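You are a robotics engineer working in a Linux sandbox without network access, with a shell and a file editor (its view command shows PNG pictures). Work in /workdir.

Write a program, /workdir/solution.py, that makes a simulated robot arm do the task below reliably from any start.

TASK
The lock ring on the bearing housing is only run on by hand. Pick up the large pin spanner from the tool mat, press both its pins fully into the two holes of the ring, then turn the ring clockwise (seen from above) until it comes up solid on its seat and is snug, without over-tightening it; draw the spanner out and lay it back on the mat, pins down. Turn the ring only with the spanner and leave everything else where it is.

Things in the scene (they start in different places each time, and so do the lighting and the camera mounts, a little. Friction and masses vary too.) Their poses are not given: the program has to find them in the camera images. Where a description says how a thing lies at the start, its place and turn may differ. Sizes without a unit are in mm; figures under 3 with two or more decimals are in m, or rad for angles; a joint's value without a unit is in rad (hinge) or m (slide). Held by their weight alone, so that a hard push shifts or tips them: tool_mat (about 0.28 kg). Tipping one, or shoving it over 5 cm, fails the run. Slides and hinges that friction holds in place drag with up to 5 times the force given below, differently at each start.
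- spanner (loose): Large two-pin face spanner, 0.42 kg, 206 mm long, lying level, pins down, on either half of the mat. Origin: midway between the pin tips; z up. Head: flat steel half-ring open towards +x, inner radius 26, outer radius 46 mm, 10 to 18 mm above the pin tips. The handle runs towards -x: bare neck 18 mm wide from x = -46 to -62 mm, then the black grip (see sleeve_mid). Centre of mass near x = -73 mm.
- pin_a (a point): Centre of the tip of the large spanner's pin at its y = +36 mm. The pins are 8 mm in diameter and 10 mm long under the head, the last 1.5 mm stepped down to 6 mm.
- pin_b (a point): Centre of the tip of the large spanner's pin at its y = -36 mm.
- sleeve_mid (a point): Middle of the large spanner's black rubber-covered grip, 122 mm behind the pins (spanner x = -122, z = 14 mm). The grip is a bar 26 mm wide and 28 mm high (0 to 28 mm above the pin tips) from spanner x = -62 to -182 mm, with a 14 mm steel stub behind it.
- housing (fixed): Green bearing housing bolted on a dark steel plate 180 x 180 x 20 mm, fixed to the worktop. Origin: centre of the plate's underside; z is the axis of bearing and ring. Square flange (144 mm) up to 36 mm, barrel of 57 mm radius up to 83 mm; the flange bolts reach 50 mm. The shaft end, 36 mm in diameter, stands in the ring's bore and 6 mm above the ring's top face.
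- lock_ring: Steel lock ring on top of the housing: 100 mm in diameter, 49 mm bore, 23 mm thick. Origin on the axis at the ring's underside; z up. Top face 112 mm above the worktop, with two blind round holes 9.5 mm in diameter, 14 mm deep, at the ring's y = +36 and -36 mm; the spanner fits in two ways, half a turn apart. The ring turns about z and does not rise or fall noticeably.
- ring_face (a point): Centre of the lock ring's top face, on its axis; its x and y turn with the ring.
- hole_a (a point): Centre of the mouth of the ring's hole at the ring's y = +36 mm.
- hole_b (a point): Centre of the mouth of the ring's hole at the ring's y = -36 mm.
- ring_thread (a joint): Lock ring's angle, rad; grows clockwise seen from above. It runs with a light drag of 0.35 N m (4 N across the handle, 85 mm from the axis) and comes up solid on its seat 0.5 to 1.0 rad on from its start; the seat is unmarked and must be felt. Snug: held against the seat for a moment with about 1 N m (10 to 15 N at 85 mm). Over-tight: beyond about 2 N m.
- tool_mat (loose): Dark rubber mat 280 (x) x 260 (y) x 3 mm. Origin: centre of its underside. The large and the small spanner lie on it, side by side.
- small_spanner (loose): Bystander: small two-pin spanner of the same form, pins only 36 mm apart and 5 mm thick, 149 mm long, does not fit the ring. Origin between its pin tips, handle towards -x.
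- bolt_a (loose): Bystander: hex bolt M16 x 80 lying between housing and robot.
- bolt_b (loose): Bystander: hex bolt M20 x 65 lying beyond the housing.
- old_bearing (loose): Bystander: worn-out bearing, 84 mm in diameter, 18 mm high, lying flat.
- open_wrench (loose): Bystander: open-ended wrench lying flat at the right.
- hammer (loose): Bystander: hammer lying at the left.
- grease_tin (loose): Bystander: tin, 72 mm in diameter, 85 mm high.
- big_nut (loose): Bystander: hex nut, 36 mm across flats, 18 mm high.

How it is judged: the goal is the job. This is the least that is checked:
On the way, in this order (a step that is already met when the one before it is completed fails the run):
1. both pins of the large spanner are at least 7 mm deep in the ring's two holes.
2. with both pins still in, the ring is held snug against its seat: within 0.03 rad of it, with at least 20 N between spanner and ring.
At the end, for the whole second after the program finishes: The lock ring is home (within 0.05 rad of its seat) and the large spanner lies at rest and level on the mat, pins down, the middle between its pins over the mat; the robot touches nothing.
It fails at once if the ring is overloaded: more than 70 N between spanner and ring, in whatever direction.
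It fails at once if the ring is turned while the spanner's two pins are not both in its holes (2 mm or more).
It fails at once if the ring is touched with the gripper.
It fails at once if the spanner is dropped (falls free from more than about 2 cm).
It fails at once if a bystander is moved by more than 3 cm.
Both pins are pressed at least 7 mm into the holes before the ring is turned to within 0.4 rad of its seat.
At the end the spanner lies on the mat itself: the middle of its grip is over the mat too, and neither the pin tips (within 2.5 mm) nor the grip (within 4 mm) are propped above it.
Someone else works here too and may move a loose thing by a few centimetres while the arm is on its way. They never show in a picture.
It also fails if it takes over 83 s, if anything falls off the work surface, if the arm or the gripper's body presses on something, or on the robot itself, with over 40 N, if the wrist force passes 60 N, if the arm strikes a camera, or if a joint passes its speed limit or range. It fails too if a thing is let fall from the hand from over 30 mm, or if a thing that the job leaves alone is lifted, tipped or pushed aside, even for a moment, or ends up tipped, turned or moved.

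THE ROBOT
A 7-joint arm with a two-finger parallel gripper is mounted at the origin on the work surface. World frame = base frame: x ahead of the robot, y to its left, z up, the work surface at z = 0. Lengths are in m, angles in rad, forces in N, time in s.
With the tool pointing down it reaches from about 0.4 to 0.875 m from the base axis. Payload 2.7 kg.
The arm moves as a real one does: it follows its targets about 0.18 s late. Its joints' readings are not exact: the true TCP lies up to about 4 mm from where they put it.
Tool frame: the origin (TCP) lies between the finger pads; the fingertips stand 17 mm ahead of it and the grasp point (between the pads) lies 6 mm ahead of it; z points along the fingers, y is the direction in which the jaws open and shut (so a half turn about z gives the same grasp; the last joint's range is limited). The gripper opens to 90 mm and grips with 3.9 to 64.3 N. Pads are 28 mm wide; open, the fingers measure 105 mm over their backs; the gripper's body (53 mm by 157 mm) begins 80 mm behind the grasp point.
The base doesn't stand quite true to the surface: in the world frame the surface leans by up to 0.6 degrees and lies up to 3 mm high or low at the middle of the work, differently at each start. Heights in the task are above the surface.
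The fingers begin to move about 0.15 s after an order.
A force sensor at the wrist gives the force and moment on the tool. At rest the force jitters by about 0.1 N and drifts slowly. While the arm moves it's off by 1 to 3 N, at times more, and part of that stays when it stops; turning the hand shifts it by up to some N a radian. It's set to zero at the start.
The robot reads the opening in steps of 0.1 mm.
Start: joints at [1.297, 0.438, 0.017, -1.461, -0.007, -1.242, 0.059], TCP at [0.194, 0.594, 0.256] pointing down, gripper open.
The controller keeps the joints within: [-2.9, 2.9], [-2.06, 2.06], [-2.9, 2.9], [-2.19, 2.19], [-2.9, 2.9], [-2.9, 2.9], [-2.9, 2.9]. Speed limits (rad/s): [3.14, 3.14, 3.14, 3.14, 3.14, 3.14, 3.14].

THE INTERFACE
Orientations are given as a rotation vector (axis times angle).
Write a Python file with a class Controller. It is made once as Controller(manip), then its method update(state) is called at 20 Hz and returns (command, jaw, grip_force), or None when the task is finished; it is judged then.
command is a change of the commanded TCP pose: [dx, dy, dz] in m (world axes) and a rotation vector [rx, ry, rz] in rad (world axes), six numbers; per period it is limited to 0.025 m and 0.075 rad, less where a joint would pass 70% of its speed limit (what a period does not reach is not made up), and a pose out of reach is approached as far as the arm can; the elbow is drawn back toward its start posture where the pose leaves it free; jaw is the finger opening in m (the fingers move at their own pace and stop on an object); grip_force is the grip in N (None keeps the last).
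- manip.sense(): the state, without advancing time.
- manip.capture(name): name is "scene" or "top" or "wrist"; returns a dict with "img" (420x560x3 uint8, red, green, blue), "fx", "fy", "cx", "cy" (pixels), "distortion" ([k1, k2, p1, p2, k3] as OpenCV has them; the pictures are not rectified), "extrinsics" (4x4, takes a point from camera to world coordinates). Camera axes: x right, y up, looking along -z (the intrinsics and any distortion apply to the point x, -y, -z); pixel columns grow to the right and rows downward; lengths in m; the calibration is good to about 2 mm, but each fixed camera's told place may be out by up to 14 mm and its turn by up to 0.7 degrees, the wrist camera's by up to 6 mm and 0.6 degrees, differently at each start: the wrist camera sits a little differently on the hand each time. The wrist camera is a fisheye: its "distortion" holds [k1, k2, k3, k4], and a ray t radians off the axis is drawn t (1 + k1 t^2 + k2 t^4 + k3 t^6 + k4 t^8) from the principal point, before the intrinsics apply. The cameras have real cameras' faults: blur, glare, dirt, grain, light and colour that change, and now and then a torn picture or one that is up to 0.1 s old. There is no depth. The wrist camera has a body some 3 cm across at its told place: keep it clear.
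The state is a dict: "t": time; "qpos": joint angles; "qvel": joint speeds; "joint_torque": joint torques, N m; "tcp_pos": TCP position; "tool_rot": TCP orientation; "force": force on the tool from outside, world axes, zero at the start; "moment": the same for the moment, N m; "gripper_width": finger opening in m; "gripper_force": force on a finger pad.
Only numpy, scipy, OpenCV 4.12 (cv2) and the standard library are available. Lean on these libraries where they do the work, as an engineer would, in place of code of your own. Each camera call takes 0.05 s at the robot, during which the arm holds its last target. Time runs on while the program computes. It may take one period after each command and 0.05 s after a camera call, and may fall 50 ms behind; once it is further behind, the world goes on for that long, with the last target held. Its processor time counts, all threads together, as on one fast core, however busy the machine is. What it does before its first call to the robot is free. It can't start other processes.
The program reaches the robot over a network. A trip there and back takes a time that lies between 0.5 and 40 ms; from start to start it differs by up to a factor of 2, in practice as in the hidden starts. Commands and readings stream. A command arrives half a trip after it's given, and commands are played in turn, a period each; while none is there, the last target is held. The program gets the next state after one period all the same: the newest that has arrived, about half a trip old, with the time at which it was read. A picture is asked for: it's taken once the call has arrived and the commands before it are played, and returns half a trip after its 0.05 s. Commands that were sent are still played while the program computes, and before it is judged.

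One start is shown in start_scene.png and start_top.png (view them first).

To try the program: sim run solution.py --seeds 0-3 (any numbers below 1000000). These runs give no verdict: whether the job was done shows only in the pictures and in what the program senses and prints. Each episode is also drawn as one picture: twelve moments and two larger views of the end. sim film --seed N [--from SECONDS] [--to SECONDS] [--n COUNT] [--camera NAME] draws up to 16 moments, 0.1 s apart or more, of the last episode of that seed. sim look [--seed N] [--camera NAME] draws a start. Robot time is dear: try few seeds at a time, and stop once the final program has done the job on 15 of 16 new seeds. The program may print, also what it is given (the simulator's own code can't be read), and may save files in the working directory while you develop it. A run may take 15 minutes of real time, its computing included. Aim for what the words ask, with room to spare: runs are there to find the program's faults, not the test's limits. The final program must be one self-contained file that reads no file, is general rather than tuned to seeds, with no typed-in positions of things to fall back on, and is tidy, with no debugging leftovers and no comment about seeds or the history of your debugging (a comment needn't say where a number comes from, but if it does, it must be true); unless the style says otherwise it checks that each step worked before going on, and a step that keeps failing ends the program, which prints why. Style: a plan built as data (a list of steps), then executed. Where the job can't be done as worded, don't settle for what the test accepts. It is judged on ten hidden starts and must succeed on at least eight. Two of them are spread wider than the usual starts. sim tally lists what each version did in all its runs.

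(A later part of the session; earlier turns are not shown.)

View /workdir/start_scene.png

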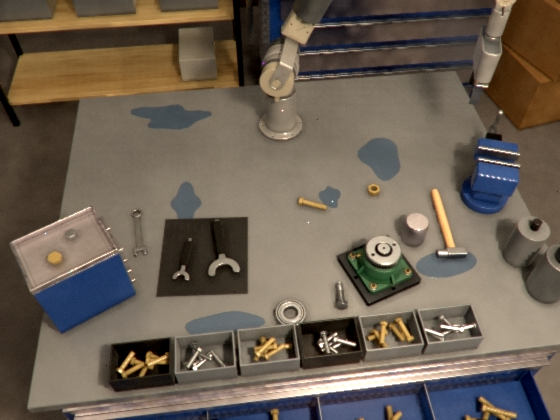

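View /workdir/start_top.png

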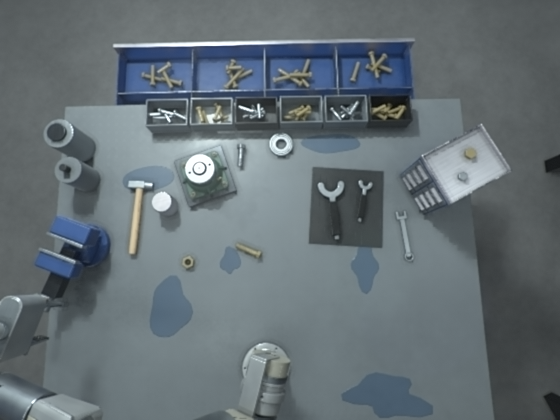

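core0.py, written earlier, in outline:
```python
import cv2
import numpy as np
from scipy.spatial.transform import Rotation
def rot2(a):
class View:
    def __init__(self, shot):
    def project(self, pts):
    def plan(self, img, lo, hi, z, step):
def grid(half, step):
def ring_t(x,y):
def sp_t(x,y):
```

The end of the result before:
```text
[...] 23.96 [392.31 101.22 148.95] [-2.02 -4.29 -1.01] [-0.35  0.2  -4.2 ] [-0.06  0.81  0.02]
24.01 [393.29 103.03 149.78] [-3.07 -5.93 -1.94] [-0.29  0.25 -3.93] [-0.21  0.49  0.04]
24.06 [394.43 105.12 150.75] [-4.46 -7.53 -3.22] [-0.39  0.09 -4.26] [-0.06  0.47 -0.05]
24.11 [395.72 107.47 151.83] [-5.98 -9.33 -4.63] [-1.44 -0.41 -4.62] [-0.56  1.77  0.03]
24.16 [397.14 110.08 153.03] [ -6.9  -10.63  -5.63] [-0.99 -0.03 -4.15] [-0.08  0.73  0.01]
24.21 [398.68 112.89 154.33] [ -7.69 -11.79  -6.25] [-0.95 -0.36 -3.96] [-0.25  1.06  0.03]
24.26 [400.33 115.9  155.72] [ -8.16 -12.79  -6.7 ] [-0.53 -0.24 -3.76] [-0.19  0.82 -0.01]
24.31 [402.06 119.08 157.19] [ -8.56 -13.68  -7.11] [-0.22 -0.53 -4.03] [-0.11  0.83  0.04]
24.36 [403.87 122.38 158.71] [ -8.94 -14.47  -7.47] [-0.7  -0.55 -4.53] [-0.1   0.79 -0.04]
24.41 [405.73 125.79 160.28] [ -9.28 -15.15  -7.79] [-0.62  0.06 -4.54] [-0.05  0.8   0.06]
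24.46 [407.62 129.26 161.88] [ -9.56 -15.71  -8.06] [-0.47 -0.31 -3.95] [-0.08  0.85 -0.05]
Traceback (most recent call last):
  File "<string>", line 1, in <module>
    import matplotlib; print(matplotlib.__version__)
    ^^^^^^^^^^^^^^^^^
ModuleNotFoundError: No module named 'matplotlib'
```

```bash
cd /workdir; cat > t2.py <<'E'
import pickle,numpy as np
from scipy.spatial.transform import Rotation as R
from scipy.optimize import least_squares
np.set_printoptions(precision=4,suppress=True,linewidth=160)
L=sum([pickle.load(open(f,'rb'))[0] for f in ['d/p1_34995.pkl','d/p1_81663.pkl']],[])[::3]
q=np.array([l['qpos'] for l in L]);P=np.array([l['tcp_pos'] for l in L]);O=R.from_rotvec([l['tool_rot'] for l in L])
import itertools
def fk(q,sg,off):
    r=R.identity(len(q));p=0
    for i in range(7):
        r=r*R.from_euler('zy'[i%2],sg[i]*q[:,i:i+1]); p=p+r.apply(off[i])
    return p,r
best=[]
for sg in itertools.product([1,-1],repeat=6):
    sg=(1,)+sg; d=fk(q,sg,np.zeros((7,3)))[1].inv()*O; best.append(((d*d.mean().inv()).magnitude().mean(),sg))
best.sort();print(best[:3])
for _,sg in best[:2]:
  r=least_squares(lambda x:np.r_[(fk(q,sg,x.reshape(7,3))[0]-P).ravel(),x*1e-3],np.zeros(21));print(sg,r.x.reshape(7,3),r.fun.std())
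E
python3 t2.py
```

```text
[(np.float64(5.433456820520444e-16), (1, 1, 1, -1, 1, -1, 1)), (np.float64(0.005289791130794158), (1, -1, 1, 1, 1, 1, 1)), (np.float64(0.0919087896650724), (1, 1, 1, -1, -1, -1, 1))]
(1, 1, 1, -1, 1, -1, 1) [[ 0.      0.0353  0.2587]
 [-0.      0.0353  0.2497]
 [ 0.     -0.0299  0.2497]
 [ 0.     -0.0299  0.2171]
 [-0.     -0.0218  0.2171]
 [ 0.     -0.0218  0.1573]
 [-0.     -0.      0.1573]] 1.6517737669697998e-05
(1, -1, 1, 1, 1, 1, 1) [[ 0.1857  0.01   -0.5747]
 [-0.2042  0.01   -0.1859]
 [-0.0957  0.0677 -0.1868]
 [-0.147   0.068   0.1205]
 [ 0.5458 -0.0927  0.1205]
 [-0.9033 -0.0921 -0.4955]
 [ 0.0065 -0.0039 -0.4953]] 0.010741044682243893
```

```bash
cd /workdir; cat > t3.py <<'E'
from core0 import *
import pickle
log,sh=pickle.load(open('d/p1_34995.pkl','rb'))
v=View(sh[3][1]); im=v.plan(v.rgb,(.43,-.40),(.70,-.14),.0161,.0003)[...,::-1].clip(0,170)*1.5
im=im.astype(np.uint8).copy()
for k in range(0,28): 
    p=int(k*10/.3); im[p:p+1,::4]=(0,255,255); im[::4,p:p+1]=(0,255,255)
cv2.imwrite('m.png',im)
E
python3 t3.py
```

View /workdir/m.png

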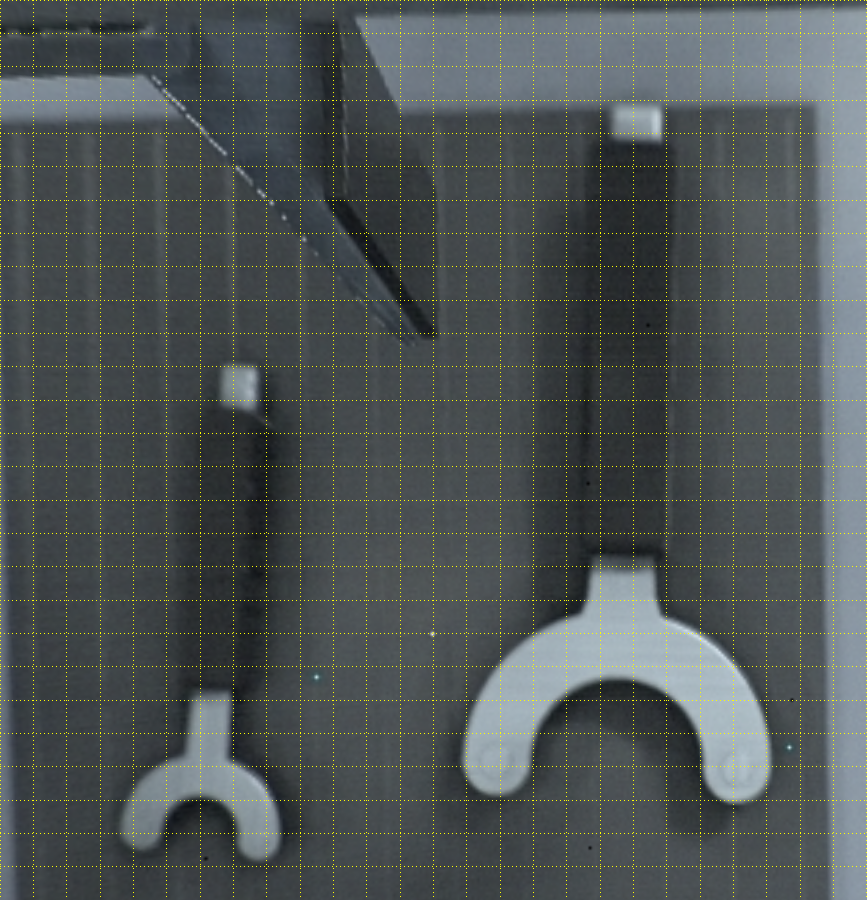

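```bash
cd /workdir; cat > solution.py <<'E'
"""Snug the lock ring with the large pin spanner, then lay the spanner back on its mat.

The job is the list PLAN at the end of this file, which Controller executes. Every step is a
generator that yields one arm command per control period and raises StepFailed if its check fails.
A "pose" is an array [x, y, z, yaw] in the world frame. Units are m, rad, N and s.
"""
from dataclasses import dataclass
from typing import Callable, Optional

import cv2
import numpy as np
from scipy.ndimage import gaussian_filter1d, map_coordinates
from scipy.optimize import least_squares
from scipy.spatial.transform import Rotation

cv2.setNumThreads(1)

PERIOD = 0.05

# The things
RING_TOP = 0.112
RING_RADIUS = 0.050
BORE_RADIUS = 0.0245
SHAFT_RADIUS = 0.018
HOLE_RADIUS = 0.00475
PIN_CIRCLE = 0.036
PIN_LENGTH = 0.010
HEAD_TOP = 0.018                # above the pin tips
MAT_TOP = 0.003
MAT_HALF = np.array([0.14, 0.13])
SEAT_NEAREST, SEAT_FARTHEST = 0.5, 1.0

# The grasp
LEAN = 0.2                      # wrist leans over the spanner's head, which brings near rings in reach
PINS_FROM_TCP = np.array([0.082, 0.0, -0.024])
JAW_OPEN = 0.056
GRIP_WIDTH = 0.026
GRIP_FORCE = 64.0

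# The motion
WORK_CENTRE, WORK_HALF = np.array([0.6, 0.0]), np.array([0.3, 0.55])    # the area that is searched
CARRY_HEIGHT = 0.15             # of the pin tips
SNUG_TORQUE = 1.15


class StepFailed(Exception):
    """A step's check did not pass; the message says why."""


def rot2(angle):
    return np.array([[np.cos(angle), -np.sin(angle)], [np.sin(angle), np.cos(angle)]])


def wrap(angle):
    return (angle + np.pi) % (2 * np.pi) - np.pi


def shifted(pose, x=0.0, y=0.0, z=0.0, yaw=0.0):
    """The pose moved along its own axes."""
    return pose + np.r_[rot2(pose[3]) @ [x, y], z, yaw]


def at_height(pose, z):
    return np.r_[pose[:2], z, pose[3]]


def excess(value, band):
    """The part of a value that lies outside -band..band."""
    return value - np.clip(value, -band, band)


# ---------------------------------------------------------------- what the things look like
# A pattern maps points (x, y) in a thing's frame to (brightness, whether the point counts).

@dataclass(frozen=True)
class Pattern:
    name: str
    draw: Callable
    radius: float
    min_score: float


def spanner_steel(x, y, pin_circle, half_width, neck_end):
    bow = (np.abs(np.hypot(x, y) - pin_circle) < half_width) & (x < 0)
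    ends = np.hypot(x, np.abs(y) - pin_circle) < half_width
    neck = (x < -pin_circle) & (x > neck_end) & (np.abs(y) < 0.9 * half_width)
    return bow | ends | neck


def draw_spanner(x, y):
    grip = (x <= -0.062) & (np.abs(y) < GRIP_WIDTH / 2)
    steel = spanner_steel(x, y, PIN_CIRCLE, 0.010, -0.062)
    return steel - 0.2 * grip, (np.hypot(x + 0.015, y) < 0.06) & (x < 0.025)


def draw_small_spanner(x, y):
    grip = (x <= -0.044) & (x > -0.130) & (np.abs(y) < 0.010)
    stub = (x <= -0.130) & (np.abs(y) < 0.006)
    steel = spanner_steel(x, y, 0.018, 0.006, -0.044) | stub
    return steel - 0.2 * grip, (x < 0.02) & (np.abs(y) < np.where(x > -0.04, 0.035, 0.02))


def draw_mat(x, y):
    outside = np.maximum(np.abs(x) - MAT_HALF[0], np.abs(y) - MAT_HALF[1])
    return outside > 0, np.abs(outside) < 0.02


def draw_ring(x, y):
    r = np.hypot(x, y)
    return (r < SHAFT_RADIUS) | ((r > BORE_RADIUS) & (r < RING_RADIUS)), r < 0.062


def draw_ring_face(x, y):
    holes = np.hypot(x, np.abs(y) - PIN_CIRCLE) < HOLE_RADIUS
    return draw_ring(x, y)[0] & ~holes, np.hypot(x, y) < 0.046


SPANNER = Pattern("large spanner", draw_spanner, 0.076, 0.65)
SMALL_SPANNER = Pattern("small spanner", draw_small_spanner, 0.143, 0.6)
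MAT = Pattern("mat", draw_mat, 0.21, 0.6)
RING = Pattern("lock ring", draw_ring, 0.062, 0.5)
RING_FACE = Pattern("ring's face", draw_ring_face, 0.046, 0.5)


def arc(centre_y, radius, bright_inside, start=0.0, end=2 * np.pi):
    """Outline points [x, y, nx, ny] on an arc, with normals that point from bright to dark."""
    angles = np.arange(start, end, 0.0012 / radius)
    unit = np.c_[np.cos(angles), np.sin(angles)]
    return np.c_[radius * unit + [0.0, centre_y], unit if bright_inside else -unit]


HEAD_OUTLINE = [arc(0, 0.026, False, np.pi / 2, 1.5 * np.pi),
                arc(0, 0.046, True, np.pi / 2, np.pi - 0.3),
                arc(0, 0.046, True, np.pi + 0.3, 1.5 * np.pi),
                arc(PIN_CIRCLE, 0.010, True, -np.pi / 2, np.pi / 2),
                arc(-PIN_CIRCLE, 0.010, True, -np.pi / 2, np.pi / 2)]
RING_OUTLINE = [arc(0, BORE_RADIUS, False),
                arc(PIN_CIRCLE, HOLE_RADIUS, False),
                arc(-PIN_CIRCLE, HOLE_RADIUS, False)]


# ---------------------------------------------------------------- vision

class View:
    """One picture, examined on level planes of the world."""

    def __init__(self, shot, shift=(0.0, 0.0)):
        self.grey = shot["img"].astype(np.float32).mean(axis=2)
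        self.intrinsics = np.array([[shot["fx"], 0, shot["cx"]], [0, shot["fy"], shot["cy"]], [0, 0, 1]])
        self.distortion = np.asarray(shot["distortion"], float)
        extrinsics = np.asarray(shot["extrinsics"])
        self.to_camera = np.diag([1, -1, -1]) @ extrinsics[:3, :3].T
        self.place = extrinsics[:3, 3] + np.r_[shift, 0.0]

    def plan(self, centre, half, z, step):
        """The picture redrawn on the plane at z (rows along x, columns along y), and its corner."""
        corner = centre - half
        rows, columns = (np.ones(2) * 2 * half / step).astype(int) + 1
        rays = self.to_camera @ np.c_[[0, step, 0], [step, 0, 0], np.r_[corner, z] - self.place]
        lens = cv2.fisheye if len(self.distortion) == 4 else cv2
        maps = lens.initUndistortRectifyMap(self.intrinsics, self.distortion, np.eye(3), np.linalg.inv(rays),
                                            (int(columns), int(rows)), cv2.CV_32FC1)
        return cv2.remap(self.grey, *maps, cv2.INTER_LINEAR, borderMode=cv2.BORDER_REPLICATE), corner

    def search(self, pattern, centre, half, z, yaws, step):
        """The pose within `half` of `centre` at which the pattern correlates best."""
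        image, corner = self.plan(centre, half + pattern.radius, z, step)
        cells = round(pattern.radius / step)
        points = np.dstack(np.mgrid[-cells:cells + 1, -cells:cells + 1]) * step
        best_score, best_pose = -1.0, None
        for yaw in yaws:
            brightness, counts = pattern.draw(*np.moveaxis(points @ rot2(yaw), 2, 0))
            template = cv2.GaussianBlur(brightness.astype(np.float32), (0, 0), 0.8)
            scores = cv2.matchTemplate(image, template, cv2.TM_CCOEFF_NORMED, mask=counts.astype(np.uint8))
            scores[~(np.abs(scores) <= 1)] = 0      # featureless patches divide by zero
            _, score, _, (column, row) = cv2.minMaxLoc(scores)
            if score > best_score:
                best_score, best_pose = score, np.r_[corner + step * (np.array([row, column]) + cells), z, yaw]
        if best_score < pattern.min_score:
            raise StepFailed(f"the {pattern.name} is not to be seen (best match {best_score:.2f})")
        return best_pose

    def edges(self, points, pose, reach):
        """For each outline point, the steepest fall in brightness along its normal, and if it is clear."""
        step, fine, border = 0.0003, 0.0001, 10
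        image, corner = self.plan(pose[:2], 0.055, pose[2], step)
        image = cv2.GaussianBlur(cv2.medianBlur(image, 5), (0, 0), 1.0)
        count = round(reach / fine) + border
        along = np.arange(-count, count + 1)[:, None] * fine
        probes = (points[:, None, :2] + points[:, None, 2:] * along) @ rot2(pose[3]).T + pose[:2]
        profiles = map_coordinates(image, np.moveaxis((probes - corner) / step, 2, 0), order=1, mode="nearest")
        falls = -gaussian_filter1d(profiles, 3, axis=1, order=1)[:, border:-border]
        index, steepness = falls.argmax(axis=1), falls.max(axis=1)
        clear = (index > 0) & (index < falls.shape[1] - 1) & (steepness > 0.2 * np.median(steepness))
        return probes[np.arange(len(points)), index + border], clear

    def fit(self, outline, pose):
        """Refine a pose, height included, so that the outline lies on the picture's edges."""
        points = np.vstack(outline)

        def misses_mm(guess, slopes):
            seen = self.place[:2] + slopes * (guess[2] - self.place[2])
            local = (seen - guess[:2]) @ rot2(guess[3])
            return 1000 * (np.sum((local - points[:, :2]) * points[:, 2:], axis=1) - guess[4])

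        guess = np.r_[pose, 0.0]                    # the fifth unknown: how far blur swells what is bright
        for reach in (0.004, 0.002, 0.0012):
            edges, clear = self.edges(points, guess, reach)
            slopes = (edges - self.place[:2]) / (guess[2] - self.place[2])
            guess = least_squares(lambda g: clear * misses_mm(g, slopes), guess, loss="cauchy",
                                  f_scale=150 * reach, x_scale=[1e-3, 1e-3, 3e-3, 0.03, 1e-3]).x
        hits = clear & (np.abs(misses_mm(guess, slopes)) < 0.5)
        by_arc = np.split(hits, np.cumsum([len(part) for part in outline])[:-1])
        if hits.mean() < 0.65 or min(part.mean() for part in by_arc) < 0.25:
            raise StepFailed(f"the outline fits the picture at only {hits.mean():.0%} of its points")
        return guess[:4]


def agreed(measure, tolerance):
    """The mean of two measurements that agree, which a torn or stale picture cannot spoil."""
    seen, trouble = [], "the pictures disagree"
    for _ in range(5):
        try:
            new = measure()
        except StepFailed as failure:
            trouble = str(failure)
            continue
        for old in seen:
            if np.all(np.abs(new - old) <= tolerance):
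                return (new + old) / 2
        seen.append(new)
    raise StepFailed(trouble)


ROUGH = np.array([0.01, 0.01, 0.01, 0.25])
FINE = np.array([0.0005, 0.0005, 0.0015, 0.008])


# ---------------------------------------------------------------- the arm

class Arm:
    """Moves the frame of the spanner in the hand (or where it will be); origin between the pin tips."""

    SENSOR_BEHIND_TCP = 0.2

    def __init__(self, state):
        self.state = state
        self.jaw = JAW_OPEN
        self.lean = 0.0
        self.pins, self.twist = PINS_FROM_TCP, 0.0
        self.sent_position = np.array(state["tcp_pos"])
        self.sent_rotation = Rotation.from_rotvec(state["tool_rot"])
        self.target = self.pose()
        self.force_zero, self.moment_zero = np.zeros(3), np.zeros(3)

    def tool_in_hand(self):
        return Rotation.from_euler("xy", [np.pi, self.lean])

    def hand(self):
        """The hand's frame without its lean: x towards the spanner's head, z up."""
        return Rotation.from_rotvec(self.state["tool_rot"]) * self.tool_in_hand().inv()

    def pose(self):
        hand = self.hand()
        return np.r_[self.state["tcp_pos"] + hand.apply(self.pins), hand.as_euler("ZYX")[0] + self.twist]

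    def adopt(self, pose):
        """Take `pose` as where the spanner in the hand is now."""
        self.target = self.target + pose - self.pose()
        self.twist += pose[3] - self.pose()[3]
        self.pins = self.hand().inv().apply(pose[:3] - self.state["tcp_pos"])

    def tare(self):
        """Zero the force sensor, with the arm at rest."""
        readings = []
        for _ in range(4):
            yield self.command(self.target)
            readings.append(self.hand().inv().apply([self.state["force"], self.state["moment"]]))
        self.force_zero, self.moment_zero = np.mean(readings, axis=0)

    def force(self):
        """Force from outside, in the hand's frame."""
        return self.hand().inv().apply(self.state["force"]) - self.force_zero

    def torque(self):
        """Torque from outside about the upright through the pins' middle; positive resists clockwise."""
        sensor = self.tool_in_hand().apply([0, 0, -self.SENSOR_BEHIND_TCP]) - self.pins
        moment = self.hand().inv().apply(self.state["moment"]) - self.moment_zero
        return (moment + np.cross(sensor, self.force()))[2]

    def command(self, target):
        """The command that makes `target` the pose the arm heads for."""
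        self.target = np.array(target)
        self.lean = min(self.lean + 0.1 * PERIOD, LEAN)
        hand = Rotation.from_euler("z", target[3] - self.twist)
        position, rotation = target[:3] - hand.apply(self.pins), hand * self.tool_in_hand()
        change = np.r_[position - self.sent_position, (rotation * self.sent_rotation.inv()).as_rotvec()]
        self.sent_position, self.sent_rotation = position, rotation
        return change

    def wait(self, seconds):
        for _ in range(round(seconds / PERIOD)):
            yield self.command(self.target)

    def move(self, goal, speed=0.35, max_force=25.0):
        """A straight, smooth move that gives up on meeting something."""
        start, way = self.target, goal - self.target
        seconds = max(np.pi / 2 * np.linalg.norm(way[:3]) / speed, np.pi / 2 * abs(way[3]) / 1.1, 0.5)
        for phase in np.linspace(0, np.pi, round(seconds / PERIOD) + 1)[1:]:
            yield self.command(start + way * (1 - np.cos(phase)) / 2)
            load = np.linalg.norm(self.force())
            if load > max_force:
                yield self.command(self.pose())
                raise StepFailed(f"met {load:.0f} N on the way")

    def settle(self, goal, tolerance=0.0003, seconds=2.5):
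        """Trim the target until the arm, which has friction, really stands at the goal."""
        yield from self.wait(0.3)
        calm = 0
        for _ in range(round(seconds / PERIOD)):
            error = goal - self.pose()
            calm = calm + 1 if np.all(np.abs(error) < tolerance * np.array([1, 1, 3, 15])) else 0
            if calm == 4:
                return
            yield self.command(self.target + 0.08 * error)
        if np.linalg.norm(error[:3]) > 0.003:
            raise StepFailed(f"the arm stays {1000 * np.linalg.norm(error[:3]):.0f} mm from its goal")

    def rest(self):
        """Wait until the arm is still enough for a picture."""
        yield from self.wait(0.45)
        for _ in range(8):
            before = self.pose()
            yield from self.wait(0.15)
            if np.linalg.norm((self.pose() - before)[:3]) < 0.0003:
                return

    def set_jaw(self, width):
        """Move the fingers and wait until they stop."""
        self.jaw = width
        yield from self.wait(0.3)
        for _ in range(15):
            before = self.state["gripper_width"]
            yield from self.wait(0.15)
            if abs(self.state["gripper_width"] - before) < 0.0002:
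                return


# ---------------------------------------------------------------- the steps

class Job:
    """The steps, and what they have found out so far."""

    def __init__(self, manip):
        self.manip = manip
        self.arm = Arm(manip.sense())
        self.wrist_shift = np.zeros(2)      # error of the wrist camera's told place, hand frame
        self.top_shift = np.zeros(2)        # error of the top camera around the mat, world frame
        self.ring = None                    # pose of the ring's face, at the yaw the spanner needs
        self.spanner = None                 # pose of the spanner on the mat
        self.pickup_height = None           # of the pin tips when they stand on the mat
        self.inserted = None                # pose of the spanner once it is pressed home
        self.drag = None                    # torque of the running ring

    def wrist_view(self):
        return View(self.manip.capture("wrist"), rot2(self.arm.pose()[3]) @ self.wrist_shift)

    def top_view(self):
        return View(self.manip.capture("top"), self.top_shift)

    def see_ring(self, yaw_range):
        def measure():
            view = self.wrist_view()
            yaws = self.ring[3] + np.arange(-yaw_range, yaw_range, 0.06)
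            return view.fit(RING_OUTLINE, view.search(RING_FACE, self.ring[:2], 0.045, self.ring[2], yaws, 0.0015))
        return agreed(measure, FINE)

    def see_spanner(self, guess, reach, yaw_range):
        def measure():
            view = self.wrist_view()
            yaws = guess[3] + np.arange(-yaw_range, yaw_range, 0.06)
            return view.fit(HEAD_OUTLINE, view.search(SPANNER, guess[:2], reach, guess[2] + HEAD_TOP, yaws, 0.002))
        return shifted(agreed(measure, FINE), z=-HEAD_TOP)

    def holding(self):
        return abs(self.arm.state["gripper_width"] - GRIP_WIDTH) < 0.004

    def check_hold(self):
        if not self.holding():
            raise StepFailed(f"the jaws stand at {1000 * self.arm.state['gripper_width']:.0f} mm, not on the grip")

    def depth(self):
        return self.ring[2] - self.arm.pose()[2]

    def turned(self):
        return self.inserted[3] - self.arm.pose()[3]

    def survey(self):
        """Find ring and spanner roughly from above, and lift the hand clear of the bench's clutter."""
        def measure():
            view = self.top_view()
            return np.array([
                view.search(RING, WORK_CENTRE, WORK_HALF, RING_TOP, [0.0], 0.003),
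                view.search(SPANNER, WORK_CENTRE, WORK_HALF, MAT_TOP + HEAD_TOP, np.arange(-np.pi, np.pi, 0.2), 0.005)])
        self.ring, head = agreed(measure, ROUGH)
        self.ring[3] = np.arctan2(self.ring[1], self.ring[0])       # handle towards the robot
        self.spanner = shifted(head, z=-HEAD_TOP)
        self.ring_from_top = self.ring.copy()
        yield from self.arm.move(shifted(self.arm.target, z=0.04))

    def find_holes(self):
        """See which way the holes lie; of the two fits take the one with the handle towards the robot."""
        above = shifted(self.ring, x=0.01, z=0.08)
        yield from self.arm.move(at_height(above, self.arm.target[2]))
        yield from self.arm.move(above)
        yield from self.arm.rest()
        self.ring = self.see_ring(np.pi / 2)

    def measure_ring(self):
        """Look from both ends of the stroke; how far the ring seems to move gives the camera's offset."""
        seen, turns = [], []
        for yaw in (-SEAT_FARTHEST, 0.0):
            yield from self.arm.move(shifted(self.ring, z=0.02, yaw=yaw))
            yield from self.arm.rest()
            seen.append(self.see_ring(0.12))
            turns.append(rot2(self.arm.pose()[3]))
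        shift = np.linalg.solve(turns[0] - turns[1], (seen[1] - seen[0])[:2])
        if np.linalg.norm(shift) > 0.015:
            raise StepFailed("the two views of the ring do not agree")
        self.wrist_shift = self.wrist_shift + shift
        self.ring = seen[1] + np.r_[turns[1] @ shift, 0, 0]
        self.top_shift = (self.ring - self.ring_from_top)[:2]

    def find_spanner(self):
        """Go above the spanner with an open hand and see where it lies now."""
        if self.arm.jaw != JAW_OPEN:
            yield from self.arm.set_jaw(JAW_OPEN)
        yield from self.arm.move(at_height(self.arm.target, CARRY_HEIGHT))
        yield from self.arm.move(at_height(shifted(self.spanner, x=0.01), CARRY_HEIGHT))
        yield from self.arm.rest()
        self.spanner = self.see_spanner(self.spanner, 0.09, 0.7)

    def straddle_grip(self):
        """Come down in two stages, looking after each, since the spanner may have been moved."""
        # The camera's and the arm's ideas of the mat's height are each a few mm out: take their mean.
        floor = (self.spanner[2] + MAT_TOP) / 2
        for _ in range(3):
            expected = self.spanner
            yield from self.arm.move(at_height(expected, floor + 0.035))
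            yield from self.arm.rest()
            self.spanner = self.see_spanner(expected, 0.06, 0.5)
            if np.all(np.abs(self.spanner - expected) < [0.005, 0.005, 0.01, 0.05]):
                break
        goal = at_height(self.spanner, floor)
        yield from self.arm.tare()
        yield from self.arm.move(goal, speed=0.06, max_force=10.0)
        yield from self.arm.settle(goal, tolerance=0.0007)
        self.spanner = self.see_spanner(self.spanner, 0.04, 0.3)
        if np.any(np.abs(self.spanner - goal) > [0.004, 0.004, 0.01, 0.05]):
            raise StepFailed("the spanner does not lie squarely between the fingers")

    def grasp(self):
        yield from self.arm.set_jaw(0.0)
        self.check_hold()

    def lift(self):
        """Lift the spanner a little and measure, against the dark mat, how it sits in the hand."""
        on_mat = self.arm.pose()
        yield from self.arm.move(shifted(on_mat, z=0.015), speed=0.05)
        yield from self.arm.rest()
        expected = self.arm.pose()
        seen = self.see_spanner(expected, 0.015, 0.12)
        self.check_hold()
        if seen[2] - self.spanner[2] < 0.008:
            raise StepFailed("the spanner did not rise with the hand")
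        self.arm.adopt(seen)
        self.spanner = on_mat + seen - expected

    def carry_to_ring(self):
        yield from self.arm.move(at_height(self.arm.target, CARRY_HEIGHT))
        yield from self.arm.move(at_height(self.ring, CARRY_HEIGHT))
        yield from self.arm.wait(0.2)
        self.check_hold()

    def insert(self):
        """Line the pins up over the holes and lower them gently; if they catch, circle until they drop."""
        arm, press = self.arm, 4.0
        hover = shifted(self.ring, z=0.006)
        yield from arm.move(hover, speed=0.06)
        yield from arm.settle(hover)
        yield from arm.tare()
        caught = home = 0.0
        for _ in range(round(9.0 / PERIOD)):
            force, depth = arm.force(), self.depth()
            touching = force[2] > press / 2
            home = home + PERIOD if force[2] > 0.75 * press and depth > PIN_LENGTH - 0.003 else 0.0
            if home > 0.4:
                self.inserted = arm.pose()
                return
            if depth < 0.004:
                caught += PERIOD * touching
                radius = min(0.0006 * caught, 0.0025)
                aim = shifted(self.ring, radius * np.cos(4 * caught), radius * np.sin(4 * caught))
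                change = 0.1 * (aim - arm.pose())
            else:
                change = np.r_[rot2(arm.target[3]) @ excess(force[:2], 1.5) * 0.001 * PERIOD, 0, 0]
            change[2] = np.clip(0.002 * (force[2] - press), -0.008, 0.008) * PERIOD
            yield arm.command(arm.target + change)
        raise StepFailed(f"the pins went only {1000 * self.depth():.1f} mm into the holes")

    def swing(self, rate):
        """One period of turning clockwise about the pins, giving way along the handle and upwards."""
        give = excess(self.arm.force() - [0, 0, 2.0], 2.0) * 0.001 * PERIOD
        return self.arm.command(shifted(self.arm.target, x=give[0], z=give[2], yaw=-rate * PERIOD))

    def run_to_seat(self):
        torques = []
        while self.turned() < SEAT_FARTHEST + 0.2:
            yield self.swing(0.12)
            torques.append(self.arm.torque())
            if torques[-1] > 1.15:
                yield from self.arm.wait(1.5)
                return
        raise StepFailed("no seat")

    def withdraw(self):
        """Take the load off the pins and draw them straight out."""
        arm = self.arm
        for _ in range(round(1.5 / PERIOD)):
            give = arm.force() * 0.001 * PERIOD
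            yield arm.command(shifted(arm.target, *give[:2], yaw=np.clip(0.15 * arm.torque(), -0.1, 0.1) * PERIOD))
        for _ in range(round(4.0 / PERIOD)):
            if self.depth() < -0.006:
                self.check_hold()
                return
            force = arm.force()
            give = excess(force[:2], 1.5) * 0.001 * PERIOD
            rise = np.clip(0.003 * (8.0 + force[2]), 0.0, 0.015) * PERIOD
            yield arm.command(shifted(arm.target, *give, z=rise, yaw=0.1 * excess(arm.torque(), 0.1) * PERIOD))
        raise StepFailed("the pins stick in the holes")

    def carry_to_mat(self):
        yield from self.arm.move(at_height(self.arm.target, CARRY_HEIGHT))
        yield from self.arm.move(at_height(self.spanner, CARRY_HEIGHT))
        self.check_hold()

    def set_down(self):
        """Lower the spanner until the mat takes its weight."""
        arm = self.arm
        yield from arm.move(shifted(self.spanner, z=0.01), speed=0.2)
        yield from arm.rest()
        yield from arm.tare()
        while arm.force()[2] < 3.0:
            if arm.target[2] < self.spanner[2] - 0.02:
                raise StepFailed("the spanner does not meet the mat")
            yield arm.command(shifted(arm.target, z=-0.008 * PERIOD))
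        if arm.pose()[2] > self.spanner[2] + 0.006:
            raise StepFailed("the spanner rests on something above the mat")
        yield arm.command(at_height(arm.target, arm.pose()[2]))

    def let_go(self):
        yield from self.arm.set_jaw(JAW_OPEN)
        if self.holding():
            raise StepFailed("the jaws do not open")
        yield from self.arm.move(shifted(self.arm.target, z=0.06), speed=0.12)
        yield from self.arm.rest()
        lying = self.see_spanner(self.spanner, 0.03, 0.18)
        if np.any(np.abs(lying - self.spanner) > [0.01, 0.01, 0.005, 0.1]):
            raise StepFailed("the spanner does not lie where it was put")


# ---------------------------------------------------------------- the plan

@dataclass(frozen=True)
class Step:
    name: str
    action: Callable
    tries: int = 1
    retry_from: Optional[str] = None        # the step to go back to; by default the same one


PLAN = [
    Step("survey the bench", Job.survey, tries=2),
    Step("find the holes", Job.find_holes, tries=2),
    Step("measure the ring", Job.measure_ring, tries=2),
    Step("find the spanner", Job.find_spanner, tries=2),
    Step("straddle the grip", Job.straddle_grip, tries=3, retry_from="find the spanner"),
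    Step("grasp the spanner", Job.grasp, tries=2, retry_from="find the spanner"),
    Step("lift the spanner", Job.lift),
    Step("carry it to the ring", Job.carry_to_ring),
    Step("press the pins in", Job.insert, tries=2),
    Step("run the ring to its seat", Job.run_to_seat),
    Step("draw the spanner out", Job.withdraw, tries=2),
    Step("carry it to the mat", Job.carry_to_mat),
    Step("set it down", Job.set_down),
    Step("let go", Job.let_go),
]


class Controller:
    def __init__(self, manip):
        self.job = Job(manip)
        self.commands = self.execute(PLAN)

    def execute(self, plan):
        """Run the steps in turn; True if all of them worked."""
        names = [step.name for step in plan]
        failures = dict.fromkeys(names, 0)
        index = 0
        while index < len(plan):
            step = plan[index]
            try:
                yield from step.action(self.job)
                index += 1
            except StepFailed as failure:
                failures[step.name] += 1
                if failures[step.name] == step.tries:
                    print(f"Giving up, could not {step.name}: {failure}.")
                    return False
                print(f"Trying again to {step.name}: {failure}.")
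                index = names.index(step.retry_from or step.name)
        return True

    def update(self, state):
        self.job.arm.state = state
        command = next(self.commands, None)
        return None if command is None else (command, self.job.arm.jaw, GRIP_FORCE)
E
cat > tail.py <<'E'

import pickle, dataclasses
np.set_printoptions(precision=1,suppress=True,linewidth=160)
_C=Controller
class _M:
    def __init__(s,m): s.m=m; s.shots=[]; s.tag=''
    def sense(s): return s.m.sense()
    def capture(s,n):
        c=s.m.capture(n); s.shots.append((s.tag,n,c)); return c
def _w(st):
    def act(job):
        job.manip.tag=st.action.__name__
        yield from st.action(job)
        a=job.arm; n=st.action.__name__; x=''
        if n=='measure_ring': x=f'ring {job.ring*1000} shift {job.wrist_shift*1000} top {job.top_shift*1000}'
        if n in('find_spanner','straddle_grip','choose_place'): x=f'sp {job.spanner*1000}'
        if n=='lift': x=f'pins {a.pins*1000} twist {a.twist*1000:.1f}'
        if n=='insert': x=f'off {(job.inserted-job.ring)*1000} F {a.force()}'
        if n in('run_to_seat','snug'): x=f'turned {job.turned():.3f} drag {job.drag} T {a.torque():.2f} F {a.force()} depth {job.depth()*1000:.1f}'
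        if n=='set_down': x=f'off {(a.pose()-job.spanner)*1000}'
        if x or n=='let_go': print('%.1f'%a.state['t'],n,x)
    return dataclasses.replace(st,action=act)
PLAN[:]=[_w(s) for s in PLAN]
class Controller(_C):
    def __init__(s,m):
        s.m=_M(m); super().__init__(s.m); s.log=[]
    def update(s,st):
        r=super().update(st); a=s.job.arm
        s.log.append(dict(st,tag=s.m.tag,pose=a.pose(),target=a.target.copy(),F=a.force(),T=a.torque(),M=a.hand().inv().apply(st['moment'])-a.moment_zero))
        if r is None:
            k=int(abs(s.m.shots[0][2]['extrinsics'][0][3])*1e7)%100000; print('id',k)
            pickle.dump((s.log,s.m.shots,{k:v for k,v in vars(s.job).items() if k not in('manip','arm')},a.pins),open('d/r_%d.pkl'%k,'wb'))
        return r
E
cat > show.py <<'E'
import pickle,sys,numpy as np
np.set_printoptions(precision=1,suppress=True,linewidth=200,floatmode='fixed',sign=' ')
log,sh,job,pins=pickle.load(open('d/r_%s.pkl'%sys.argv[1],'rb'))
L=[l for l in log if l['tag'] in sys.argv[2].split(',')][::int(sys.argv[3])]
for l in L:
    ref=job['spanner'] if l['tag'] in('set_down','let_go','grasp','lift','straddle_grip') else job['ring']
    print('%.2f'%l['t'],l['tag'][:4],(l['pose']-ref)*1000,(l['target']-l['pose'])*1000,l['F'],'T %.2f'%l['T'],'M %.2f %.2f %.2f'%tuple(l['M']),'%.1f'%(l['gripper_width']*1000))
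E
cat solution.py tail.py > dev.py; sim run dev.py --seeds 1
```

```text
seed 1: ran (51.66 s, 0.7 s of it while the program computed)
  peaks (forces smoothed over 0.04 s; joint_speed as a share of its limit): {'wrist_N': 17.64, 'joint_speed': 0.3}
  printed:
    10.6 measure_ring ring [476.9  93.5 110.8 613.9] shift [ 1.6 -3.5] top [ 10.9 -20.5]
    14.1 find_spanner sp [ 660.7 -218.7   -1.5  -28.9]
    18.4 straddle_grip sp [ 661.2 -218.9   -0.6  -28.7]
    20.7 lift pins [ 82.1  -0.3 -25.9] twist 2.8
    29.3 insert off [ -0.7  -0.2 -10.8   0.2] F [ 0.4  0.2 10.3]
    38.4 run_to_seat turned 0.898 drag None T 2.88 F [ -1.9 -14.    7.3] depth 10.9
    47.8 set_down off [ 0.4  0.2  0.  -0. ]
    50.1 let_go 
    id 34995
seed 1 drawn, picture: /workdir/pics/film_5_1.png
1 run
```

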